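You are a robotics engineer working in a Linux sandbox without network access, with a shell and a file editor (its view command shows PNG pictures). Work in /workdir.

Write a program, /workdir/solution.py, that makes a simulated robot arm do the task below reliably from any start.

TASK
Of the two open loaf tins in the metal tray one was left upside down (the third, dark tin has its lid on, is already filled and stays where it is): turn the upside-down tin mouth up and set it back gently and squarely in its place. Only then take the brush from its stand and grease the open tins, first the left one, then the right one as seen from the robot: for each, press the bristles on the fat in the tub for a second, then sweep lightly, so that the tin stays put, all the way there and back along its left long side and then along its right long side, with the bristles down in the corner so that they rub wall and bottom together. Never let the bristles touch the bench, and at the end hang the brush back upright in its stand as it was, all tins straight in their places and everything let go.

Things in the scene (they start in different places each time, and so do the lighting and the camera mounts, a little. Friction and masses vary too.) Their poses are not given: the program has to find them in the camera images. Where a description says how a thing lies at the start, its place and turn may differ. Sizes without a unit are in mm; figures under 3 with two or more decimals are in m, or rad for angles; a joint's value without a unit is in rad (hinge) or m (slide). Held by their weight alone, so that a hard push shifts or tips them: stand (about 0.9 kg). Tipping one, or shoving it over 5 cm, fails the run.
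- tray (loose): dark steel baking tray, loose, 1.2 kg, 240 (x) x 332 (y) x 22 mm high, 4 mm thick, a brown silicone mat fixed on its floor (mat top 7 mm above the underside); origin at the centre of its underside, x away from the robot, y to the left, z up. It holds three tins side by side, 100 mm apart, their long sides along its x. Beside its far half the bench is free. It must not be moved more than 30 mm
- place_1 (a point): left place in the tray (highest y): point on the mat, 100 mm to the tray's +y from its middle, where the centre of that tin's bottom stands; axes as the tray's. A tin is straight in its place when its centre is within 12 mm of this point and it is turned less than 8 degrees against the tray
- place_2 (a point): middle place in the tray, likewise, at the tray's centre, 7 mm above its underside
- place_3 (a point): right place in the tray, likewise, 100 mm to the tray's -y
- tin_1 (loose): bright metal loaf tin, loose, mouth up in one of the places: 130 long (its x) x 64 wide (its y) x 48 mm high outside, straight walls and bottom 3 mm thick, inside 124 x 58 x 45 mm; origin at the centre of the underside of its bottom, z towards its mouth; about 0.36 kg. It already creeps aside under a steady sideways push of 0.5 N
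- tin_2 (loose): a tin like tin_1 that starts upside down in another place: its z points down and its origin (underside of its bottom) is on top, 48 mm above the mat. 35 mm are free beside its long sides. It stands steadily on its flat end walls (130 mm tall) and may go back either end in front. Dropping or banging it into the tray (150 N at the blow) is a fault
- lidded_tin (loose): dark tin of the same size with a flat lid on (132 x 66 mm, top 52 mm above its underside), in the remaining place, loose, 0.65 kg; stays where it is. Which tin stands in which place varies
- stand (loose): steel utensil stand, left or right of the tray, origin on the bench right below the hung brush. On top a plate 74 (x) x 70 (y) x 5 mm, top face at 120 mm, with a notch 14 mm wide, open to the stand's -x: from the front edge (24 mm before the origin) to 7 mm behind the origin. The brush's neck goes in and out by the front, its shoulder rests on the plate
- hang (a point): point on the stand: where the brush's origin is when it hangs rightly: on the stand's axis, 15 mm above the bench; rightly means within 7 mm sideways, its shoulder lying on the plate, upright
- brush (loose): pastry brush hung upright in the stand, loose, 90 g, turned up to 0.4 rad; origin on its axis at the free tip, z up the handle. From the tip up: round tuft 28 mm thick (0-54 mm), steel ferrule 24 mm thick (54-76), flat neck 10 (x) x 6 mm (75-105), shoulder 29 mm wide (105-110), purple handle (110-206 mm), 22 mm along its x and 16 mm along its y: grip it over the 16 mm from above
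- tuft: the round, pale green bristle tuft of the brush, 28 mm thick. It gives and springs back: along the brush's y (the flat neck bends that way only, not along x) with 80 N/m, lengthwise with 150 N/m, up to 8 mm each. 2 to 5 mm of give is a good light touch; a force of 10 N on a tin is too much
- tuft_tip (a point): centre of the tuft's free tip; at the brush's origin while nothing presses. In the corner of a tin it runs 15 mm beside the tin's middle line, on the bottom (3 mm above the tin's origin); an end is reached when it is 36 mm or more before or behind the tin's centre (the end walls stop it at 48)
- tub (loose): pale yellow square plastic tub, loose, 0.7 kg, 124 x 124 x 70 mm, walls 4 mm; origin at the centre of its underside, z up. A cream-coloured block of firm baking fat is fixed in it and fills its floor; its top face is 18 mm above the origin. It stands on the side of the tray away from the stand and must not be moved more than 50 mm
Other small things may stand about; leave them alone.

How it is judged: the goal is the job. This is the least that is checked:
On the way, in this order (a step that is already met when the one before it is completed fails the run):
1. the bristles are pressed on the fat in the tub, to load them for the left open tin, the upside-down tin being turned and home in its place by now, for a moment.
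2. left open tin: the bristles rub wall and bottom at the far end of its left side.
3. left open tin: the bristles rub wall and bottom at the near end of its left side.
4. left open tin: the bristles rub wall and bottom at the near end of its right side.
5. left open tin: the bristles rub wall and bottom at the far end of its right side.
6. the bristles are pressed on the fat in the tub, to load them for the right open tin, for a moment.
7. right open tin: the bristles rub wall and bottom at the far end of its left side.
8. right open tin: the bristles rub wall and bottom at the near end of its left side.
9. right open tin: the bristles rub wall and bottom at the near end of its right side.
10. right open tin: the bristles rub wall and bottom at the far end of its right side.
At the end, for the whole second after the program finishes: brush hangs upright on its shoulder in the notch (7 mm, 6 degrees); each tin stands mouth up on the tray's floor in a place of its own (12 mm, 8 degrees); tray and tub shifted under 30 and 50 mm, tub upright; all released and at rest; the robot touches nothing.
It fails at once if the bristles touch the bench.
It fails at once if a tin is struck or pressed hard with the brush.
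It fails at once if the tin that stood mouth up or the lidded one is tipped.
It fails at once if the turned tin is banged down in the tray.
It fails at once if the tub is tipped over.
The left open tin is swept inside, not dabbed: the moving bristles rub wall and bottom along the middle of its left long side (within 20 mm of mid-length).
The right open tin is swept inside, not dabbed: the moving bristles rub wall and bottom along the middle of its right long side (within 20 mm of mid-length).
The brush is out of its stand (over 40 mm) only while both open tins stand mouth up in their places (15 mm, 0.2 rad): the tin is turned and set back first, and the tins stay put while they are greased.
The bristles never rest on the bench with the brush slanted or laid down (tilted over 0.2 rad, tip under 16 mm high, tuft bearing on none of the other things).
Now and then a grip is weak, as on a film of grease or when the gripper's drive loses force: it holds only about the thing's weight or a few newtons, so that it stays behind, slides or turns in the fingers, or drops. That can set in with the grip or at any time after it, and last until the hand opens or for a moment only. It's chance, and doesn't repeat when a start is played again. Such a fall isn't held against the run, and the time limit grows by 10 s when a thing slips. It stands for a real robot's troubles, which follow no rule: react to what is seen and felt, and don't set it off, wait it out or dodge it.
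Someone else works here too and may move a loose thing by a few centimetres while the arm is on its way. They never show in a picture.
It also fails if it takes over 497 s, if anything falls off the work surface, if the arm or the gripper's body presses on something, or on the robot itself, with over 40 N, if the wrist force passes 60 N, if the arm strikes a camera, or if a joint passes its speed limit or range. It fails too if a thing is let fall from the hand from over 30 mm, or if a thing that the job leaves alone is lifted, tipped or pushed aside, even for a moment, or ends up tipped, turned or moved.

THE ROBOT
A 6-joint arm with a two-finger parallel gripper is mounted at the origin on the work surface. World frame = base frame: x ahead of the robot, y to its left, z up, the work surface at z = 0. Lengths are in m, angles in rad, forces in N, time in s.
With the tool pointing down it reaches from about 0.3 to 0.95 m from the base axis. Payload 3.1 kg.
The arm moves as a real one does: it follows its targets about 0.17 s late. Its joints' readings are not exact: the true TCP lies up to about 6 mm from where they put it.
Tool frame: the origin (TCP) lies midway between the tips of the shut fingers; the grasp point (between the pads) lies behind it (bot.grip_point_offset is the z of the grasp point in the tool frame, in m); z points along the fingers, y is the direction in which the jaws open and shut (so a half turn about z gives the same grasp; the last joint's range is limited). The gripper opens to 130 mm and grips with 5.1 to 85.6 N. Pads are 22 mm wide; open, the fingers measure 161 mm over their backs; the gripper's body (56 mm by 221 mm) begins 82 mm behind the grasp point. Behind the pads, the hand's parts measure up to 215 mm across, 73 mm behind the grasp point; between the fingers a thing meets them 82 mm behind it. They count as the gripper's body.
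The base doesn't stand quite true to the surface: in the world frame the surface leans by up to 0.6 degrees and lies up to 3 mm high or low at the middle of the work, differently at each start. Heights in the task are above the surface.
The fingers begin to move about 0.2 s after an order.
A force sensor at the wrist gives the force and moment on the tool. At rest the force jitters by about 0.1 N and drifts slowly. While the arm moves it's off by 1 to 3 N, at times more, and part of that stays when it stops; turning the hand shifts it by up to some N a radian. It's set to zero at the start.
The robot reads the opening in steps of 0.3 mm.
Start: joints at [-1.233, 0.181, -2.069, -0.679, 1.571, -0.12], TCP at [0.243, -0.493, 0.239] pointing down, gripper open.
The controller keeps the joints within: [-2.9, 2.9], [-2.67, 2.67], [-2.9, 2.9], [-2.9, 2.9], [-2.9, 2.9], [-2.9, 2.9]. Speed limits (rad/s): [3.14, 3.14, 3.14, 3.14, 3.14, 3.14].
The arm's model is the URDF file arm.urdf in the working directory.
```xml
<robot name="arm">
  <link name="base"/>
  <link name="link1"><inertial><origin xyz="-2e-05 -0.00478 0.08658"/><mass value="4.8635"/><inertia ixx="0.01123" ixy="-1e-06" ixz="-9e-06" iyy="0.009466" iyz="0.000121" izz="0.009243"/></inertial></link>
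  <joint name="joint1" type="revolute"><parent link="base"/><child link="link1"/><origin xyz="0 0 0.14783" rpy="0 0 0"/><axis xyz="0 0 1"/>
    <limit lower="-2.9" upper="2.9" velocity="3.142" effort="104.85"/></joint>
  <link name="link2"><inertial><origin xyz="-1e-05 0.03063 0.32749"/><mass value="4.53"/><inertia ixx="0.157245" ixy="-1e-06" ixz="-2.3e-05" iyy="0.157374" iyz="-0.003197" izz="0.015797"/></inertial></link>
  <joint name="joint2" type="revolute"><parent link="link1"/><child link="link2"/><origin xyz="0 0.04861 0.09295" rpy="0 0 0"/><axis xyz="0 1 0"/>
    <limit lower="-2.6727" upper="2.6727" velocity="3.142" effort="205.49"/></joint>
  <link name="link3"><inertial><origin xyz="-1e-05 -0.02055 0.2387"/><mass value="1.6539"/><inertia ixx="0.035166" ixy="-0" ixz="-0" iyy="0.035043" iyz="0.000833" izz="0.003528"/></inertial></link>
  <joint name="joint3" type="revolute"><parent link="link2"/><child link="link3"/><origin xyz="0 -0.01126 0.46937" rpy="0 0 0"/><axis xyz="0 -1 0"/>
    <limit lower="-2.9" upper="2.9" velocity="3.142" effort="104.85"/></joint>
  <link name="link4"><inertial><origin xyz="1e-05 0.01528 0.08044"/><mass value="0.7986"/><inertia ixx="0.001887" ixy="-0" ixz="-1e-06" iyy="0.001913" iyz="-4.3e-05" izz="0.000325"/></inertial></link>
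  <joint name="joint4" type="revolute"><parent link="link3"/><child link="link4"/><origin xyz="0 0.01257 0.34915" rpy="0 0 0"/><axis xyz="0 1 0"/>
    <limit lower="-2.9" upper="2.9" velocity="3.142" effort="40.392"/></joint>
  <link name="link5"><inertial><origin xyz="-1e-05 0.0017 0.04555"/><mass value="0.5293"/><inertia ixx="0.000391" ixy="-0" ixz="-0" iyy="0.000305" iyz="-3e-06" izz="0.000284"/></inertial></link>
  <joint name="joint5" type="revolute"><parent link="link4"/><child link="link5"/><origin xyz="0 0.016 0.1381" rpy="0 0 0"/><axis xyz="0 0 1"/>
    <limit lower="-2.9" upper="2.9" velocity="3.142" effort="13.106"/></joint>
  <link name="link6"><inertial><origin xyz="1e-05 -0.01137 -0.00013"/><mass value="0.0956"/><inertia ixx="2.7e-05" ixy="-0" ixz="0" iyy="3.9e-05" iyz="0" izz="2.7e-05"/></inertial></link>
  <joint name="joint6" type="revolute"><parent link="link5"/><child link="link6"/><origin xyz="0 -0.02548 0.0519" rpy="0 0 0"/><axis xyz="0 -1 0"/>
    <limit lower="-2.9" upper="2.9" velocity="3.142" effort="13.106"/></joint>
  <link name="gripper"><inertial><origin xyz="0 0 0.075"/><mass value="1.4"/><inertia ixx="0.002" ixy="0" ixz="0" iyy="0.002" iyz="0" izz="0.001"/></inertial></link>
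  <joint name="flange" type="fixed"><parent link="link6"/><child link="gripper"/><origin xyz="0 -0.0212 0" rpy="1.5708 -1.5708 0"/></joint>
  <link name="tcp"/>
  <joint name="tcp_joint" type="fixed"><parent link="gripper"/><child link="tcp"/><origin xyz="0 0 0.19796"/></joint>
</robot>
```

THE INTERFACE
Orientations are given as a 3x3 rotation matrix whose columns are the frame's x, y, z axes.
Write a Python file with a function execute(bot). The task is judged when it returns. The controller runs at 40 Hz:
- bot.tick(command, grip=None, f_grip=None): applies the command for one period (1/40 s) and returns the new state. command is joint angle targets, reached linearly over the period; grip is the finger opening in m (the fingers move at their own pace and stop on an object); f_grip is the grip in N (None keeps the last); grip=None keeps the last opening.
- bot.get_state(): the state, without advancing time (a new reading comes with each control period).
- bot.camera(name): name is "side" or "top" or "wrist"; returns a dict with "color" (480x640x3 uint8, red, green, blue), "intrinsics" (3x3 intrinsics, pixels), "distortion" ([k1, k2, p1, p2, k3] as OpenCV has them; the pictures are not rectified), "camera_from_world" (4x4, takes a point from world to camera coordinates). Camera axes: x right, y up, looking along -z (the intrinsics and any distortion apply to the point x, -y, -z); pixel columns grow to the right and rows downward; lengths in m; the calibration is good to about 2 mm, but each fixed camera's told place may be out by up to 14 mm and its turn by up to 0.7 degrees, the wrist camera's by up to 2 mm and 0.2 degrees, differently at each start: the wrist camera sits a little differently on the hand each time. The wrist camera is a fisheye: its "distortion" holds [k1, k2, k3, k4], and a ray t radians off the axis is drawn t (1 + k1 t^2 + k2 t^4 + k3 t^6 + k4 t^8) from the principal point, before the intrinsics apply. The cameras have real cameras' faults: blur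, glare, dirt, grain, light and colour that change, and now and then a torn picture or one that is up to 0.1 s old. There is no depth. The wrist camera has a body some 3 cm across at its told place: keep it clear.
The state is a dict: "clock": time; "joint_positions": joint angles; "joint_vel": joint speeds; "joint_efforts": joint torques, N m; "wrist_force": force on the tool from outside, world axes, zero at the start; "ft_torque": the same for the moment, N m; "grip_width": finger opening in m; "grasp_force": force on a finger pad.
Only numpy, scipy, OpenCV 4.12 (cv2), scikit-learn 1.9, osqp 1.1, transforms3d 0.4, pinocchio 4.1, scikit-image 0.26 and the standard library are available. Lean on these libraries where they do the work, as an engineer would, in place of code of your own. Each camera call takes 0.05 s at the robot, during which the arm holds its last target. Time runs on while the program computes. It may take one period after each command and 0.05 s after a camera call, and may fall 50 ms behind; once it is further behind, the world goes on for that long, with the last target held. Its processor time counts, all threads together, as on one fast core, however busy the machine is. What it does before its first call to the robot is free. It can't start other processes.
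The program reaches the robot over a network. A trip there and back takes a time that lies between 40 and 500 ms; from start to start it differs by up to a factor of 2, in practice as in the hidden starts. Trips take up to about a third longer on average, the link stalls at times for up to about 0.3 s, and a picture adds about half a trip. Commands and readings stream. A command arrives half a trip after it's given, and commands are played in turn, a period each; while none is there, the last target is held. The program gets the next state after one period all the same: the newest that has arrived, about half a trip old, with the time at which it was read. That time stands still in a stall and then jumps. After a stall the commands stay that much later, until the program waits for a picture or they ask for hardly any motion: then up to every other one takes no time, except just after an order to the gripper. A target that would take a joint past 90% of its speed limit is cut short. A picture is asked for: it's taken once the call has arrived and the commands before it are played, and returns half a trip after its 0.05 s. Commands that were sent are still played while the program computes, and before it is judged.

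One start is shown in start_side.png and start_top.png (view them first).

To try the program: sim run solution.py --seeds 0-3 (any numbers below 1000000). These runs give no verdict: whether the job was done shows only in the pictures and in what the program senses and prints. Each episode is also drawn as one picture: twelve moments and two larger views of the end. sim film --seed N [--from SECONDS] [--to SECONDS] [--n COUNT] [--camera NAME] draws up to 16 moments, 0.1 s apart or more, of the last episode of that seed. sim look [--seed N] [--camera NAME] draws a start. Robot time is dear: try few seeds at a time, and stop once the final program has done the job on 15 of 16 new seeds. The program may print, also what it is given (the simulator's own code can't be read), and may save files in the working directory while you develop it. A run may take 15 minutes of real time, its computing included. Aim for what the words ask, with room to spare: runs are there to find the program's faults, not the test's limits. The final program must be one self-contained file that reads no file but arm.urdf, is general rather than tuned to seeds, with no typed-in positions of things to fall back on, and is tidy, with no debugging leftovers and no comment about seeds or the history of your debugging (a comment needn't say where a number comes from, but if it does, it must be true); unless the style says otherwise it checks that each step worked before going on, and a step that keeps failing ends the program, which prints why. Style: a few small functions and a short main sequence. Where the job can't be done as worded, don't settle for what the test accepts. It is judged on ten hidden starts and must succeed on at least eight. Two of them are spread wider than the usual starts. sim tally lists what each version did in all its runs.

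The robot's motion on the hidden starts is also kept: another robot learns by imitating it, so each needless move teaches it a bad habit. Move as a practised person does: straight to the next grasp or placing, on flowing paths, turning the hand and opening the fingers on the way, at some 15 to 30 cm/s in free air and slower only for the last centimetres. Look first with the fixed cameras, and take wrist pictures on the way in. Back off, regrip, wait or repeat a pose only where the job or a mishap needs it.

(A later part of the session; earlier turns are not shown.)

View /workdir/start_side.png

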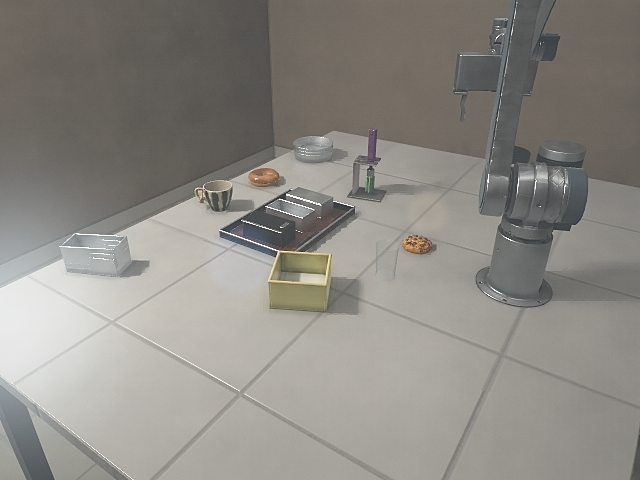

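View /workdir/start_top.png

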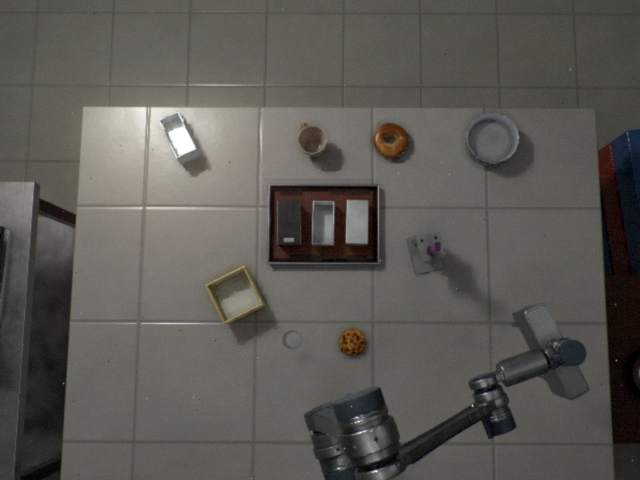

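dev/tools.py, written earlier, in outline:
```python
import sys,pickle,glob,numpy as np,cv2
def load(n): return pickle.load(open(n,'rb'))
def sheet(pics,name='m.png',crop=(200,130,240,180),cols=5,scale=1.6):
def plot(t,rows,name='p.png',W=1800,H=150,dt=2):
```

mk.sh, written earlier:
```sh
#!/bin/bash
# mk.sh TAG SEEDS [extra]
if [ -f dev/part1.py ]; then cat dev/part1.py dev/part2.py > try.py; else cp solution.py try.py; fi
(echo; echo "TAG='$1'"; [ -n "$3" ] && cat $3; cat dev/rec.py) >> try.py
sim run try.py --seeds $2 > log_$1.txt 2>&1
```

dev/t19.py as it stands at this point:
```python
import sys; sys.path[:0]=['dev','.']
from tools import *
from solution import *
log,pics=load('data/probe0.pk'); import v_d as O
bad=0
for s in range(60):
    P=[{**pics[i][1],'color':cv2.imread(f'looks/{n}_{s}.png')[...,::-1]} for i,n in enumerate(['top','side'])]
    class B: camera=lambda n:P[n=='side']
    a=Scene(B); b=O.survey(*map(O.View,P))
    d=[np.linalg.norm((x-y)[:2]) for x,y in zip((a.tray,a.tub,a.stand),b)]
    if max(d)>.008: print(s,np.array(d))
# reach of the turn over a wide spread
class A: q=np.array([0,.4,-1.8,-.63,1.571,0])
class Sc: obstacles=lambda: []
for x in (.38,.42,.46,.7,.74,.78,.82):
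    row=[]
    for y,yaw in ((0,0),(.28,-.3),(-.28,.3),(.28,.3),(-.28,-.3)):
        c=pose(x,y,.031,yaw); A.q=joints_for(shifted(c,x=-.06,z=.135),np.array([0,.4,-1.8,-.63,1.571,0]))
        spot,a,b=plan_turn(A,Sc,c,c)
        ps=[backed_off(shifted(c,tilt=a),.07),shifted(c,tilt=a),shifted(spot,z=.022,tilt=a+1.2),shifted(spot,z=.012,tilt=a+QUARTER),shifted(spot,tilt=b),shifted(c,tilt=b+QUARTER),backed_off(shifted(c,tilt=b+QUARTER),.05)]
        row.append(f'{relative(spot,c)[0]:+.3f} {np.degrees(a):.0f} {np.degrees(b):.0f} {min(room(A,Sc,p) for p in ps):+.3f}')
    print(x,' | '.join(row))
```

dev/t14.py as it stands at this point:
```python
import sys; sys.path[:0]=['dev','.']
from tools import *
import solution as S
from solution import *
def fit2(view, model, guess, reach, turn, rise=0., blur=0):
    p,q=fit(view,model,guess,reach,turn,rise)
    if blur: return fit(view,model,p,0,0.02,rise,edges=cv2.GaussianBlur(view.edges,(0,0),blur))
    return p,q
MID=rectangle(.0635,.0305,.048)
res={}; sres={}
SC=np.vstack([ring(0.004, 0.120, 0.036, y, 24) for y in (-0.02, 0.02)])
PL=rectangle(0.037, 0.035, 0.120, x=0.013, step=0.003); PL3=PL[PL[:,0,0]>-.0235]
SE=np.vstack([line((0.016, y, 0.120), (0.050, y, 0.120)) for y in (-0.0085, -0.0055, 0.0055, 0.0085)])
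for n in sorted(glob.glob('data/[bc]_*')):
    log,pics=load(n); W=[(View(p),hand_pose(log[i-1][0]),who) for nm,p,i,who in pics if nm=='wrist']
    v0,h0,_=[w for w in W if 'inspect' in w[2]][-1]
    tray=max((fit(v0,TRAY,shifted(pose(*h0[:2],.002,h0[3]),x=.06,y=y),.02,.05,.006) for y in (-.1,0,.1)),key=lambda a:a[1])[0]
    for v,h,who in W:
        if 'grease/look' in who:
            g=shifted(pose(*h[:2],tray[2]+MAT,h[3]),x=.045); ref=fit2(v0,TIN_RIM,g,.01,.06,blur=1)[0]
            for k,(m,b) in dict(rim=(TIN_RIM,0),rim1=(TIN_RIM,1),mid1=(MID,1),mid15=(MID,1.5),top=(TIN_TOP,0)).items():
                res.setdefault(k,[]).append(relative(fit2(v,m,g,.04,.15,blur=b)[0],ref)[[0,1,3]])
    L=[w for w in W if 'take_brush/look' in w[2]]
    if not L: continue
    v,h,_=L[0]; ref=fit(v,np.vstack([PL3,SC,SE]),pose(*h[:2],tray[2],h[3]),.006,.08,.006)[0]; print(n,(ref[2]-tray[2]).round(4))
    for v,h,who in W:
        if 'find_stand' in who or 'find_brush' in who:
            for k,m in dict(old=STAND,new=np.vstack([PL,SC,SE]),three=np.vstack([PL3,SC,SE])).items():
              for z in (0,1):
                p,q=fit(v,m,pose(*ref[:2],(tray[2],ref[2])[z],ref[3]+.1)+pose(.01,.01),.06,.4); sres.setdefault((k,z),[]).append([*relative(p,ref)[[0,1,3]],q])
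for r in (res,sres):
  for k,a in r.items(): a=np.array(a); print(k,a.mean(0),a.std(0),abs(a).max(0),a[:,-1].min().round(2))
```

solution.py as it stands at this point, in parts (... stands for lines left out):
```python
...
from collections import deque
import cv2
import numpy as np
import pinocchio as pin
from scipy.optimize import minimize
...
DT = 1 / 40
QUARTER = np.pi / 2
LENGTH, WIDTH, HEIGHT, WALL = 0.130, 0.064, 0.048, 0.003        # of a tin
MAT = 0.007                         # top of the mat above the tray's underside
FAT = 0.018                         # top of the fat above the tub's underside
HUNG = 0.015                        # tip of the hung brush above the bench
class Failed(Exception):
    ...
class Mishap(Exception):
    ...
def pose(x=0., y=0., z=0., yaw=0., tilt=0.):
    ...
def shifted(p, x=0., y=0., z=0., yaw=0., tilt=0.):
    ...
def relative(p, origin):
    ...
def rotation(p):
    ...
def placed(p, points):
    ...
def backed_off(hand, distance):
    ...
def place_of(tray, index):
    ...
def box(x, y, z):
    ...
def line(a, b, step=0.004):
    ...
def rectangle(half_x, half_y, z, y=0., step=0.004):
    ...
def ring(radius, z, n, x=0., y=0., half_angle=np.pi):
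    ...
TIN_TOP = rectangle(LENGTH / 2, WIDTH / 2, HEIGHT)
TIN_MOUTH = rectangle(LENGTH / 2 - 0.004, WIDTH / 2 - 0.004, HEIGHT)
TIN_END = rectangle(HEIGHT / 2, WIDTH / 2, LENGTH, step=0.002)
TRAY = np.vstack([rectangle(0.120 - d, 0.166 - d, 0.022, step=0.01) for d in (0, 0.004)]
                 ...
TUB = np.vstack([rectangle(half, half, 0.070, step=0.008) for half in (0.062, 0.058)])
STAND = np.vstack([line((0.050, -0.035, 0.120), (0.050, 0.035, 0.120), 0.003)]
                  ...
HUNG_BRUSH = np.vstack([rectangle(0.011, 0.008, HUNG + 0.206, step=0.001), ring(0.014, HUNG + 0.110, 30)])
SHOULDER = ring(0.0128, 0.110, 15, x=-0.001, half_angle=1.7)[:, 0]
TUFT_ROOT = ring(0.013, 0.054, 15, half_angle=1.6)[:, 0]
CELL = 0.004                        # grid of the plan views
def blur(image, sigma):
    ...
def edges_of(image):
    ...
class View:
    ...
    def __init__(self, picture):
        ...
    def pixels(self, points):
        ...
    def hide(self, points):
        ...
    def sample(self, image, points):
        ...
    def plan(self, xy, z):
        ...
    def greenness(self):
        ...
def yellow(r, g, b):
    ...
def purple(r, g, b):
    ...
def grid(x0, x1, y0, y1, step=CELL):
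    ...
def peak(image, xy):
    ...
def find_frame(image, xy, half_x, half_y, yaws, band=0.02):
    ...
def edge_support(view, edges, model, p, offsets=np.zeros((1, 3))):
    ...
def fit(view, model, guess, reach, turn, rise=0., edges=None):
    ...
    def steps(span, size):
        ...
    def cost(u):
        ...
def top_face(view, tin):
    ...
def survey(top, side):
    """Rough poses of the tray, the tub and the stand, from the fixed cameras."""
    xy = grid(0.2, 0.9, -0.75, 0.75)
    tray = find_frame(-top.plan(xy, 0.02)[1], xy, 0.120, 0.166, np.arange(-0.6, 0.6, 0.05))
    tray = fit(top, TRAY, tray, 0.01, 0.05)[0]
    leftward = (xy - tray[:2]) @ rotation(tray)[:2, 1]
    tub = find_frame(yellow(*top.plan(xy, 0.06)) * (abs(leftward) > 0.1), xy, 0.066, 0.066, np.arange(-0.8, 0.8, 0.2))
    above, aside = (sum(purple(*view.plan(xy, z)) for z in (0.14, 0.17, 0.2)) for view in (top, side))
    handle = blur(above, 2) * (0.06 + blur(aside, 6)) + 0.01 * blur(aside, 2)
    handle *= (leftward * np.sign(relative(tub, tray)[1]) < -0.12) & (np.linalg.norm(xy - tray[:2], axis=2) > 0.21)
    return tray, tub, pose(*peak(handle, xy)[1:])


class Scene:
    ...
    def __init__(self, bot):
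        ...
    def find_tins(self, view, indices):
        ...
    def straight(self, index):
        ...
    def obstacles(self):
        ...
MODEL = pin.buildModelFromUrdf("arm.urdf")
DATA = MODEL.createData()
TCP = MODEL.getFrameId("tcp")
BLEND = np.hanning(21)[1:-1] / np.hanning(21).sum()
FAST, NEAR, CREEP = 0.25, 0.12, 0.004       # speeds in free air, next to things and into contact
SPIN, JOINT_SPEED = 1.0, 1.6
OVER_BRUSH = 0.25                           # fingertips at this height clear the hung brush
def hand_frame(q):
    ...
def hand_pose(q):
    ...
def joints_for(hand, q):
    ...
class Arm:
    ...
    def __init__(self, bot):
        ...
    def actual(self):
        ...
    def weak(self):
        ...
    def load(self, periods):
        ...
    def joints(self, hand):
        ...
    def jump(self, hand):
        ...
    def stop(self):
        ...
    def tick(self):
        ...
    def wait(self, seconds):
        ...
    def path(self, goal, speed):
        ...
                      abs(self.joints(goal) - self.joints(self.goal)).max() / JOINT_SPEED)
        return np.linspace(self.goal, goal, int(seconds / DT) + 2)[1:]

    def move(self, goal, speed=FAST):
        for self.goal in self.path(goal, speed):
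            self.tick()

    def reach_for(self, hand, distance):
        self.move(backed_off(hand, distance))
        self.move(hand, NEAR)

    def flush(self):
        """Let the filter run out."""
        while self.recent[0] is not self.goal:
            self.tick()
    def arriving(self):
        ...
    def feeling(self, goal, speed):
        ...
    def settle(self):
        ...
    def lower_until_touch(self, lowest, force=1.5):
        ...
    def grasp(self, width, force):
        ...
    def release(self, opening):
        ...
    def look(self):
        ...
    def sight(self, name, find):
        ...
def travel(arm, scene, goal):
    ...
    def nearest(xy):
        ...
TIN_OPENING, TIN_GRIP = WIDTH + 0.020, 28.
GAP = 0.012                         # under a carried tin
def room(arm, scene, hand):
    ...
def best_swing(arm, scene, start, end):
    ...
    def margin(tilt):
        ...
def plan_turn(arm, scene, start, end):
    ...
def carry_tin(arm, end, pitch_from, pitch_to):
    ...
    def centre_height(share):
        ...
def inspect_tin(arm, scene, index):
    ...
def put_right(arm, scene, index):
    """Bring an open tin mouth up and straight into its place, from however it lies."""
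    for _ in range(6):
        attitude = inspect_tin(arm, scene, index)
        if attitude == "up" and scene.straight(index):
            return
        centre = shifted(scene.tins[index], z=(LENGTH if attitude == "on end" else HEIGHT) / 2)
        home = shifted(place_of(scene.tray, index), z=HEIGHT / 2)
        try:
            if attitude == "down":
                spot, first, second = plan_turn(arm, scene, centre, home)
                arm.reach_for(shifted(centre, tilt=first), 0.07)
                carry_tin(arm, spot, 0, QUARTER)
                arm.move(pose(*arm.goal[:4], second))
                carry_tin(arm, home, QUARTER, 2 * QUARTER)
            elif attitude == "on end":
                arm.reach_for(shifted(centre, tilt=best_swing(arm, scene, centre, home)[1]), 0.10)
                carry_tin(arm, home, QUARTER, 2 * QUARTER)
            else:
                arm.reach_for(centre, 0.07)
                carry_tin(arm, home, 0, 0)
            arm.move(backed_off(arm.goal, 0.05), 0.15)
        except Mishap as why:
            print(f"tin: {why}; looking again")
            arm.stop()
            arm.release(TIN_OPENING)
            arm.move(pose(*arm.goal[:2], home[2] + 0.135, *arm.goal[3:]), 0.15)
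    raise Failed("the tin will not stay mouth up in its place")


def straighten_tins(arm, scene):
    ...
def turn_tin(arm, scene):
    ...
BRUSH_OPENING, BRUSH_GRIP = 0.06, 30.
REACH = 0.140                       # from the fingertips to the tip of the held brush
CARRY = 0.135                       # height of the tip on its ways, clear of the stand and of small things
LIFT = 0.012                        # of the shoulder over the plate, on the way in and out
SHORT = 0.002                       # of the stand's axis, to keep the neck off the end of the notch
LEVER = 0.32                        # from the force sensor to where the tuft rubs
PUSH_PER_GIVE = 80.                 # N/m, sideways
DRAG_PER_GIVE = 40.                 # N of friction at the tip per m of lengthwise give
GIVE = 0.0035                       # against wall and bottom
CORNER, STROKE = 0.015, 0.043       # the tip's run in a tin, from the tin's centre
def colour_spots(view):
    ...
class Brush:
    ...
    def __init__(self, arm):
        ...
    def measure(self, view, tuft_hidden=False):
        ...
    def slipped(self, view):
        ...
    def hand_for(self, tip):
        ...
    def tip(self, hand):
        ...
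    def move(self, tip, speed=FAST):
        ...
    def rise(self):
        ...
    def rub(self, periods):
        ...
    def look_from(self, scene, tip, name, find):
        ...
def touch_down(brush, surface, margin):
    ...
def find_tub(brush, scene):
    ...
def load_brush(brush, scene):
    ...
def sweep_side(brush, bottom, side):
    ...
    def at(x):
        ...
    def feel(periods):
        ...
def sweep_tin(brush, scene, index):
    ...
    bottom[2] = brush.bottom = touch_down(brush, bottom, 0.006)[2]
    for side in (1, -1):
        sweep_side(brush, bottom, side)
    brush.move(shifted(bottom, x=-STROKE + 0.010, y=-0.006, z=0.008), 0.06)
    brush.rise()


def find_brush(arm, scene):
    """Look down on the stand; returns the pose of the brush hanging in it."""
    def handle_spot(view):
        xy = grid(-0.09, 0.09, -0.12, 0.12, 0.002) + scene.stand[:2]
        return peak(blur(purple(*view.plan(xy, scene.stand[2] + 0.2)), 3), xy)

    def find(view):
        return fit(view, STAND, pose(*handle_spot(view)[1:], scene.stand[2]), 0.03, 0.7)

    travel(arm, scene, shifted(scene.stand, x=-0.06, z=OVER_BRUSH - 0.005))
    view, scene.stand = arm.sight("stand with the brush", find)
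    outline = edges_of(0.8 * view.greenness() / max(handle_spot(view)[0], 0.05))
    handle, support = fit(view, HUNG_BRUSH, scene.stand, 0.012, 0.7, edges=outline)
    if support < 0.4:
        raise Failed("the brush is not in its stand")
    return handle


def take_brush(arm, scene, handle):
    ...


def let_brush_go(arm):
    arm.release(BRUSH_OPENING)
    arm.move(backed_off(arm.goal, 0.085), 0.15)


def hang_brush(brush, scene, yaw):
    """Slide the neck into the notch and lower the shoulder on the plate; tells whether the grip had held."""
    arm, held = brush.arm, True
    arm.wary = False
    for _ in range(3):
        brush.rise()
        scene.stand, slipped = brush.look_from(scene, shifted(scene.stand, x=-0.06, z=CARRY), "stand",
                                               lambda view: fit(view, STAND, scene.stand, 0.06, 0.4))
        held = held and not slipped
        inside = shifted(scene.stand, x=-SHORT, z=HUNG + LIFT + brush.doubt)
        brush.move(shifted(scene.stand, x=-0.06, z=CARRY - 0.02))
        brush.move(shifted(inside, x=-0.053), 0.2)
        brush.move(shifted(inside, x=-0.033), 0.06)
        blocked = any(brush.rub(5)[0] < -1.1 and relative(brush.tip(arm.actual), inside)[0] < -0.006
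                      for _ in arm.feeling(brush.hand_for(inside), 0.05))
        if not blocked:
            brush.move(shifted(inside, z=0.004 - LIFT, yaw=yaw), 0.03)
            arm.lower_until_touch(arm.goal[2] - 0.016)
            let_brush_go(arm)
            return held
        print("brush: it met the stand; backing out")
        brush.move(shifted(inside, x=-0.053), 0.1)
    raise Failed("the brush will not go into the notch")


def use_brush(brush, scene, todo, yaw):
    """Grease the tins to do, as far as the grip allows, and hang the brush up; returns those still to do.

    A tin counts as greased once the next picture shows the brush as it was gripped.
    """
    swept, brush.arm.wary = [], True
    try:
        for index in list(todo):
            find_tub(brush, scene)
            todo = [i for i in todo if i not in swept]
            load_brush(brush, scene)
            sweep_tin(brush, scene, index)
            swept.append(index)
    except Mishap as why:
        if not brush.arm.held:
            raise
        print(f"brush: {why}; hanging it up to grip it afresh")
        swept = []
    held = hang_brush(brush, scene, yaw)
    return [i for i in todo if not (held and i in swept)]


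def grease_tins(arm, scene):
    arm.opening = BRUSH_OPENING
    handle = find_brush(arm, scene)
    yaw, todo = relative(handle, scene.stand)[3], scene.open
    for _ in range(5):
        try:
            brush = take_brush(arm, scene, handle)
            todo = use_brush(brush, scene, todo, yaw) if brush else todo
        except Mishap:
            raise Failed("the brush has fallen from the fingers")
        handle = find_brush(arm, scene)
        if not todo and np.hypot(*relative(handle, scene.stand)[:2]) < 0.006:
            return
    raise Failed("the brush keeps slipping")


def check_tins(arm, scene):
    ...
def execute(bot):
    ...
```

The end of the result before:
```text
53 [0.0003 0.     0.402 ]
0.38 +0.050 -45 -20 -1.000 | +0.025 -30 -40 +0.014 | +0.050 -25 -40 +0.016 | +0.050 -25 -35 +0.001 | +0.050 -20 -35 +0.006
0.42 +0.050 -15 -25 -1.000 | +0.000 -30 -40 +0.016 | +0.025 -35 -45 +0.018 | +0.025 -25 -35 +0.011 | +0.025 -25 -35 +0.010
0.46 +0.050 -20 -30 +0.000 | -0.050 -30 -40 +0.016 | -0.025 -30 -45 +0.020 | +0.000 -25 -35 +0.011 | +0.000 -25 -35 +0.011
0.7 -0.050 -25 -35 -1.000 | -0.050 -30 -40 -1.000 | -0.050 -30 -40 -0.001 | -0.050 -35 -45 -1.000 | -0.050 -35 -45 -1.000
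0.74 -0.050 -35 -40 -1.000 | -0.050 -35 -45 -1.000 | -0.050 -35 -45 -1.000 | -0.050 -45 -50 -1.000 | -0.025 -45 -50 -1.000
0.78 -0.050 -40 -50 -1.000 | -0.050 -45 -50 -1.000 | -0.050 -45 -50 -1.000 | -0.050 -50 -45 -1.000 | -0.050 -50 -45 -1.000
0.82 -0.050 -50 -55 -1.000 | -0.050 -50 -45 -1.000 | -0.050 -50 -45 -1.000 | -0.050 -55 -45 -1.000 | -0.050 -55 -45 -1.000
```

```bash
cd /workdir; python3 - <<'E'
p=open('solution.py').read()
def rep(a,b):
    global p
    assert p.count(a)>=1,a
    p=p.replace(a,b)
rep('''    def reach_for(self, hand, distance):
        self.move(backed_off(hand, distance))
''','''    def reach_for(self, hand, height):
        self.move(shifted(hand, z=height))
''')
rep("arm.move(backed_off(arm.goal, 0.05), 0.15)","arm.move(shifted(arm.goal, z=0.05, tilt=-0.25 * arm.goal[4]), 0.15)")
rep("arm.move(pose(*arm.goal[:2], home[2] + 0.135, *arm.goal[3:]), 0.15)","arm.move(pose(*arm.goal[:2], home[2] + 0.135, arm.goal[3]), 0.15)")
rep("[1]), 0.10)","[1]), 0.09)")
open('solution.py','w').write(p)
p=open('dev/t19.py').read()
rep("backed_off(shifted(c,tilt=a),.07)","shifted(c,z=.07,tilt=a),shifted(c,z=.04,tilt=a),shifted(c,z=.04,tilt=a+.5)")
rep("backed_off(shifted(c,tilt=b+QUARTER),.05)","shifted(c,z=.05,tilt=.75*(b+QUARTER)),shifted(c,z=.04,tilt=b+QUARTER-.3),shifted(c,z=.012,tilt=b+QUARTER)")
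rep("range(60)","(53,)"); rep("print(s,np.array(d))","print(s,a.stand,b[2])")
open('dev/t19.py','w').write(p)
E
python3 dev/t19.py; python3 -c "
import cv2,numpy as np
cv2.imwrite('m.png',np.hstack([cv2.imread('looks/top_53.png'),cv2.imread('looks/side_53.png')]))"
```

View /workdir/m.png

```text
53 [ 0.496 -0.478  0.     0.     0.   ] [ 0.2  -0.75  0.    0.    0.  ]
0.38 +0.050 -45 -20 -1.000 | +0.025 -30 -40 +0.016 | +0.050 -25 -40 +0.016 | +0.050 -25 -35 +0.010 | +0.050 -20 -35 +0.011
0.42 +0.050 -15 -25 -0.002 | +0.000 -30 -40 +0.016 | +0.025 -35 -45 +0.020 | +0.025 -25 -35 +0.011 | +0.025 -25 -35 +0.011
0.46 +0.050 -20 -30 +0.006 | -0.050 -30 -40 +0.016 | -0.025 -30 -45 +0.020 | +0.000 -25 -35 +0.011 | +0.000 -25 -35 +0.011
0.7 -0.050 -25 -35 +0.011 | -0.050 -30 -40 +0.013 | -0.050 -30 -40 +0.016 | -0.050 -35 -45 -0.003 | -0.050 -35 -45 -0.002
0.74 -0.050 -35 -40 -0.000 | -0.050 -35 -45 +0.004 | -0.050 -35 -45 +0.010 | -0.050 -45 -50 -0.015 | -0.025 -45 -50 -0.015
0.78 -0.050 -40 -50 -0.011 | -0.050 -45 -50 -0.009 | -0.050 -45 -50 -0.005 | -0.050 -50 -45 -1.000 | -0.050 -50 -45 -1.000
0.82 -0.050 -50 -55 -0.023 | -0.050 -50 -45 -1.000 | -0.050 -50 -45 -1.000 | -0.050 -55 -45 -1.000 | -0.050 -55 -45 -1.000
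```

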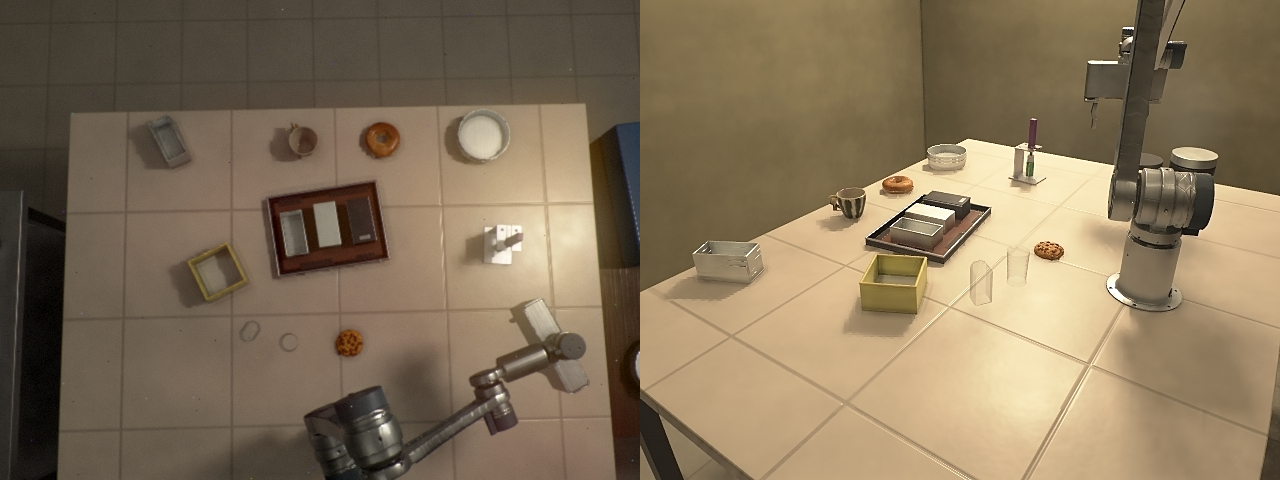

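```bash
cd /workdir; sed -i 's/(0.06 + blur(aside, 6)) + 0.01 \* blur(aside, 2)/(0.03 + blur(aside, 6)) + 0.02 * blur(aside, 2)/' solution.py
sed 's/in (53,)/in range(60)/' dev/t19.py | sed '/^# reach/,$d' > dev/t20.py; python3 dev/t20.py
cat > dev/fault.py <<'E'
_ex0=execute
def execute(bot):
    import sys
    tick=bot.tick; S=dict(n=0,prev=None,t=0,g=0)
    def tk(q,grip=None,f_grip=None):
        if grip==0 and S['prev']!=0: S['g']+=1; S['t']=0; S['brush']=f_grip==BRUSH_GRIP; S['b']=S.get('b',0)+S['brush']
        S['prev']=grip; S['t']+=1; fake=False
        for kind,k,t0,n,gg,ff in FAULTS:
            if grip==0 and t0<=S['t']<t0+n and ((kind=='tin' and not S['brush'] and S['g']==k) or (kind=='brush' and S['brush'] and S['b']==k)):
                if S['t']==t0: print('FAULT',kind,_T())
                grip,f_grip=gg,ff or f_grip
        st=dict(tick(q,grip=grip,f_grip=f_grip))
        if S['prev']==0 and S['t']>30 and _A[0].held: st['grasp_force']=28.
        return st
    bot.tick=tk
    _ex0(bot)
E
for t in "1 23 [('tin',1,85,12,.072,0),('brush',1,260,3,.0175,0)]" "2 24 [('tin',2,70,12,.072,0),('brush',1,260,2,.0175,0)]" "3 25 [('tin',1,5,900,0,5.1),('tin',2,5,900,0,5.1),('brush',1,5,9000,0,5.1)]"; do set -- $t; (cat dev/instr.py; echo "FAULTS=$3"; cat dev/fault.py) > dev/x.py; ./mk.sh f$1 $2 dev/x.py; cp log_f$1.txt /tmp; done
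cat > show.sh <<'E'
grep -v "drawn\|printed:" log_$1.txt | sed 's/peaks (.*limit)//; s/^ *//; s/  */ /g; s/\[ /[/g; s/swept the //; s/ side: give//; s/ mm, drag//' | awk '/^seed|^brush:|^tin:|^Trace|^File|^prog|^FAULT|^stop|^done/{printf "\n"} {printf "%s | ",$0}'; echo
E
for i in 1 2 3; do bash show.sh f$i; done
```

```text
22 [0.516 0.43  0.    0.    0.   ] [0.52  0.438 0.    0.    0.   ]
42 [0.456 0.342 0.    0.    0.   ] [0.46 0.35 0.   0.   0.  ]
46 [0.484 0.402 0.    0.    0.   ] [0.488 0.414 0.    0.    0.   ]
53 [ 0.496 -0.478  0.     0.     0.   ] [ 0.2  -0.75  0.    0.    0.  ]

seed 23: ran (143.57 s, 3.83 s of it while the program computed) | : {'wrist_N': 10.71, 'joint_speed': 0.57} | tray [1 11 5 2] 0.75 | tin [0 2 0 -1] 0.84 | end [-21 5 0 -1] 0.52 | 4.8 down | plan [0.61 0.17] 0.0 [-25. -35.] | 
FAULT tin 9.9 | 
tin: it left the fingers; looking again | tray [-1 -1 1 0] 0.68 | tin [-31 -9 0 11] 0.87 | end [53 8 0 -1] 0.55 | 13.2 down | plan [0.57 0.16] 0.0 [-25. -35.] | 23.7 low True 8.0 | 34.1 low True 10.2 | tray [-1 0 1 -1] 0.77 | tin [0 0 0 1] 0.84 | end [54 9 0 1] 0.57 | 36.3 up | stand [0 -1 0 -28] 0.44 | hdl [-2 1 0 14] 0.64 | h0/0 | 
FAULT brush 50.6 | tub [-3 5 0 7] 0.49 | h40/0 | 
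brush: it has moved in the fingers; hanging it up to grip it afresh | stand [0 0 0 0] 0.37 | h36/-1 | 63.8 low True 4.9 | stand [2 1 0 -28] 0.46 | hdl [-2 -1 0 13] 0.67 | h3/0 | tub [1 -1 0 3] 0.49 | h1/-1 | 82.7 touch -3.7 | tin [1 0 0 0] 0.78 | h2/-1 | 91.0 touch 0.2 | left 3.9 0.20 N | right 3.8 0.21 N | tub [0 2 0 -3] 0.48 | h3/0 | 109.1 touch 0.6 | tin [0 0 0 1] 0.76 | h2/-1 | 117.9 touch 1.2 | left 3.6 0.19 N | right 3.8 0.19 N | stand [0 0 0 0] 0.44 | h0/-2 | 138.8 low True 3.3 | stand [2 0 0 -28] 0.46 | hdl [-1 0 0 14] 0.67 | tray [-1 -10 0 -1] 0.74 | tin [0 -1 0 1] 0.81 | tin [-4 1 0 -1] 0.8 | 
done: both tins are greased and in their places, and the brush hangs in its stand | data/f1_fea32d68.pk | 1 run | 

seed 24: ran (41.43 s, 3.02 s of it while the program computed) | : {'wrist_N': 10.97, 'joint_speed': 0.65} | tray [18 -22 1 0] 0.78 | tin [1 0 0 0] 0.85 | end [-26 15 0 1] 0.5 | 3.9 down | plan [0.52 -0.09] 0.025 [-25. -35.] | 14.9 low True 9.2 | 
FAULT tin 19.4 | 
tin: it left the fingers; looking again | tray [0 0 -1 0] 0.66 | tin [66 5 0 -1] 0.68 | end [55 60 0 0] 0.53 | 22.5 up | 31.4 low True 7.2 | tray [0 0 0 0] 0.75 | tin [8 1 0 1] 0.83 | end [-16 8 0 0] 0.52 | 33.3 up | stand [2 1 0 10] 0.34 | stand [2 1 0 10] 0.35 | stand [2 1 0 10] 0.35 | 
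stopped: cannot make out the stand with the brush | data/f2_feac6f4a.pk | 1 run | 

seed 25: ran (175.89 s, 5.03 s of it while the program computed) | : {'wrist_N': 14.09, 'joint_speed': 0.56} | tray [17 1 3 -1] 0.79 | tin [-1 0 0 2] 0.86 | end [-27 -11 0 1] 0.57 | 3.5 down | plan [0.58 -0.23] 0.0 [-25. -35.] | 
FAULT tin 6.7 | 
tin: the fingers got no hold on it; looking again | tray [1 1 -1 0] 0.79 | tin [-2 0 0 2] 0.85 | end [-24 -10 0 0] 0.57 | 9.7 down | plan [0.58 -0.23] 0.0 [-25. -35.] | 
FAULT tin 12.9 | 
tin: the fingers got no hold on it; looking again | tray [-1 -1 1 0] 0.79 | tin [-1 1 0 2] 0.85 | end [-23 -10 0 0] 0.57 | 15.9 down | plan [0.58 -0.23] 0.0 [-25. -35.] | 25.9 low True 6.7 | 35.5 low True 6.4 | tray [0 0 0 0] 0.79 | tin [0 0 0 0] 0.83 | end [-21 -10 0 0] 0.56 | 37.6 up | stand [0 1 0 -6] 0.55 | hdl [0 0 0 -11] 0.64 | 
FAULT brush 44.4 | 
brush: the fingers got no hold on it; gripping again | stand [0 -2 0 -7] 0.56 | hdl [-1 1 0 -15] 0.71 | h3/0 | tub [-7 0 0 5] 0.62 | h3/0 | 62.5 touch 3.1 | tin [1 0 0 0] 0.77 | h1/-2 | 71.3 touch -1.2 | left 3.8 0.15 N | right 3.6 0.14 N | tub [1 0 0 0] 0.59 | h3/-22 | 
brush: it has moved in the fingers; hanging it up to grip it afresh | stand [0 0 0 1] 0.52 | h4/-22 | 97.4 low True 4.3 | stand [2 0 0 -6] 0.57 | hdl [-2 -1 0 -10] 0.72 | h0/0 | tub [-2 1 0 2] 0.61 | h0/0 | 114.5 touch 2.9 | tin [0 0 0 0] 0.77 | h1/0 | 123.0 touch 0.6 | left 3.7 0.17 N | right 3.9 0.17 N | tub [1 0 0 -1] 0.61 | h0/0 | 141.5 touch 0.3 | tin [0 0 0 -1] 0.77 | h1/0 | 149.8 touch -0.1 | left 3.5 0.19 N | right 3.2 0.19 N | stand [0 0 0 0] 0.57 | h0/0 | 170.8 low True 3.3 | stand [2 0 0 -7] 0.57 | hdl [-2 0 0 -11] 0.71 | tray [-18 -1 0 0] 0.74 | tin [-2 -1 0 1] 0.74 | tin [0 1 0 1] 0.75 | 
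done: both tins are greased and in their places, and the brush hangs in its stand | data/f3_fea9a48a.pk | 1 run |
```

```bash
cd /workdir; cat > dev/t21.py <<'E'
import sys; sys.path[:0]=['dev','.']
from tools import *
a=load(glob.glob('data/f1_*')[0])[1]; b=load(glob.glob('data/f2_*')[0])[1]
sheet([a[3],[p for p in a if 'hang' in p[3]][0],b[3],b[-1]],cols=4,scale=1.9)
E
python3 dev/t21.py
```

View /workdir/m.png

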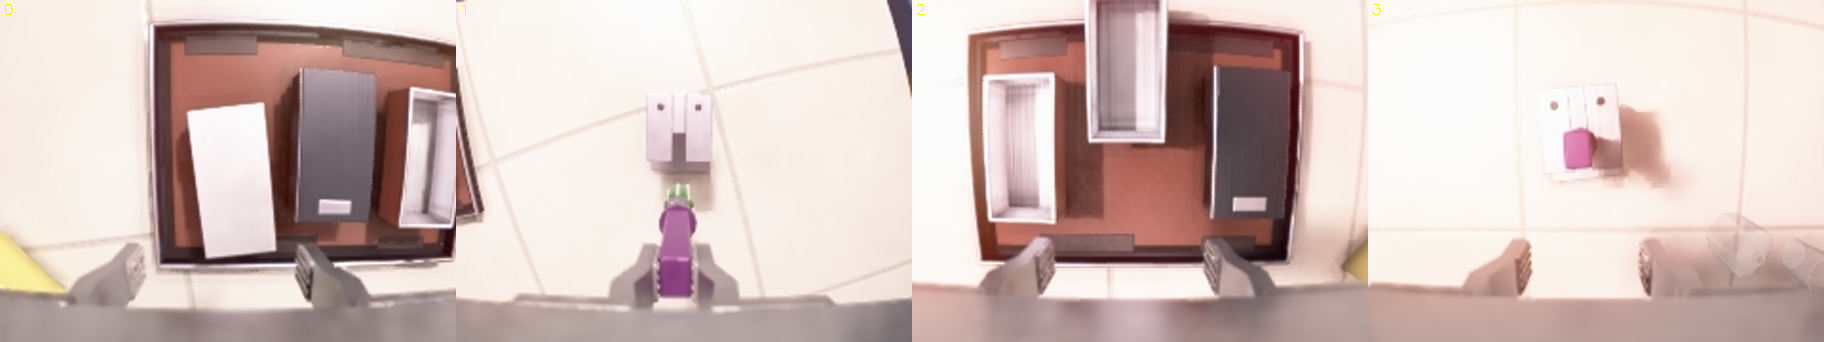

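```bash
cd /workdir; cat > dev/t22.py <<'E'
import sys; sys.path[:0]=['dev','.']
from tools import *
from solution import *
from multiprocessing import Pool
def mk(p,i,log):
    v=View(p); h=hand_pose(log[i-1][0]); v.hide(placed(h, box([-0.03, 0.0225], np.linspace(-0.125, 0.125, 9), [0.0935, 0.16])))
    for s in (-1,1): v.hide(placed(h, box([-0.012, 0.012], s*(log[i-1][2]['grip_width']/2+np.array([-.001,.017])), [0, 0.09])))
    return v,h
def one(n):
    log,pics=load(n); R=[]; M=[]; first=True
    for nm,p,i,who in pics:
        if nm!='wrist': continue
        if 'find_brush' in who or 'find_stand' in who or 'hang_brush' in who:
            if n.endswith('d_fea0baa0.pk') and i>3300: continue
            v,h=mk(p,i,log); g=shifted(pose(*h[:2],.002,h[3]),x=.06); row=[]; noise=np.sqrt(np.median((v.edges[...,0]+v.edges[...,2])[100:270,150:490]))
            for k in (1,4,12):
                e=v.edges*k; a,q=fit(v,STAND,g,.04,.45,edges=e); f=max(fit(v,STAND,shifted(g,x=x,y=y),.03,.4,edges=e)[1] for x,y in ((.1,0),(0,.09*np.sign(h[1]))))
                if k==1: a0=a
                row+=[q,f,np.linalg.norm((a-a0)[:2])*1e3]
            R.append(row+[noise])
        if 'inspect' in who and n[5] in 'bcd':
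            v,h=mk(p,i,log); g=shifted(pose(*h[:2],.009,h[3]),x=.06); t,q=fit(v,TIN_TOP,g,.04,.15)
            if q>.7: M.append([first]+[edge_support(v,v.edges*k,TIN_MOUTH,t)[0]/edge_support(v,v.edges*k,TIN_TOP,t)[0] for k in (1,4)])
            first=False
    return R,M
O=Pool(4).map(one,sorted(glob.glob('data/[cdf]*_*')))
R=np.array(sum((o[0] for o in O),[])); M=np.array(sum((o[1] for o in O),[]))
print(np.percentile(R,[0,5,50,95,100],axis=0).round(3)); print(R[R[:,0].argsort()[:5]].round(3))
print(np.percentile(M[M[:,0]==1],[0,50,100],axis=0),np.percentile(M[M[:,0]==0],[0,50,100],axis=0))
log,pics=load(glob.glob('data/f2_*')[0])
for nm,p,i,who in pics[2:5]:
    v,h=mk(p,i,log)
    for y in (0,.1):
        t,q=fit(v,TIN_TOP,shifted(pose(*h[:2],.009,h[3]),x=.06,y=y),.03,.1); print(round(q,2),(edge_support(v,v.edges,TIN_MOUTH,t)[0]/q).round(2))
E
python3 dev/t22.py
```

```text
[[0.337 0.091 0.    0.439 0.15  0.013 0.52  0.166 0.018 0.001]
 [0.396 0.109 0.    0.517 0.163 0.033 0.607 0.204 0.082 0.001]
 [0.502 0.175 0.    0.629 0.236 0.122 0.719 0.288 0.221 0.005]
 [0.573 0.234 0.    0.71  0.306 0.772 0.798 0.361 1.173 0.008]
 [0.585 0.491 0.    0.716 0.333 1.47  0.8   0.382 1.696 0.009]]
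[[0.337 0.155 0.    0.439 0.213 0.108 0.52  0.257 0.125 0.002]
 [0.351 0.168 0.    0.456 0.224 0.136 0.542 0.271 0.332 0.002]
 [0.354 0.168 0.    0.459 0.224 0.14  0.544 0.271 0.205 0.002]
 [0.37  0.232 0.    0.49  0.308 0.229 0.585 0.361 0.321 0.002]
 [0.427 0.098 0.    0.555 0.15  0.168 0.647 0.2   0.356 0.001]]
[[1.     0.0734 0.1152]
 [1.     0.1876 0.2765]
 [1.     0.3833 0.526 ]] [[0.     0.5447 0.6665]
 [0.     0.6397 0.733 ]
 [0.     0.7142 0.8018]]
0.85 0.16
0.8 0.26
0.41 0.41
0.81 0.29
0.84 0.45
0.79 0.33
```

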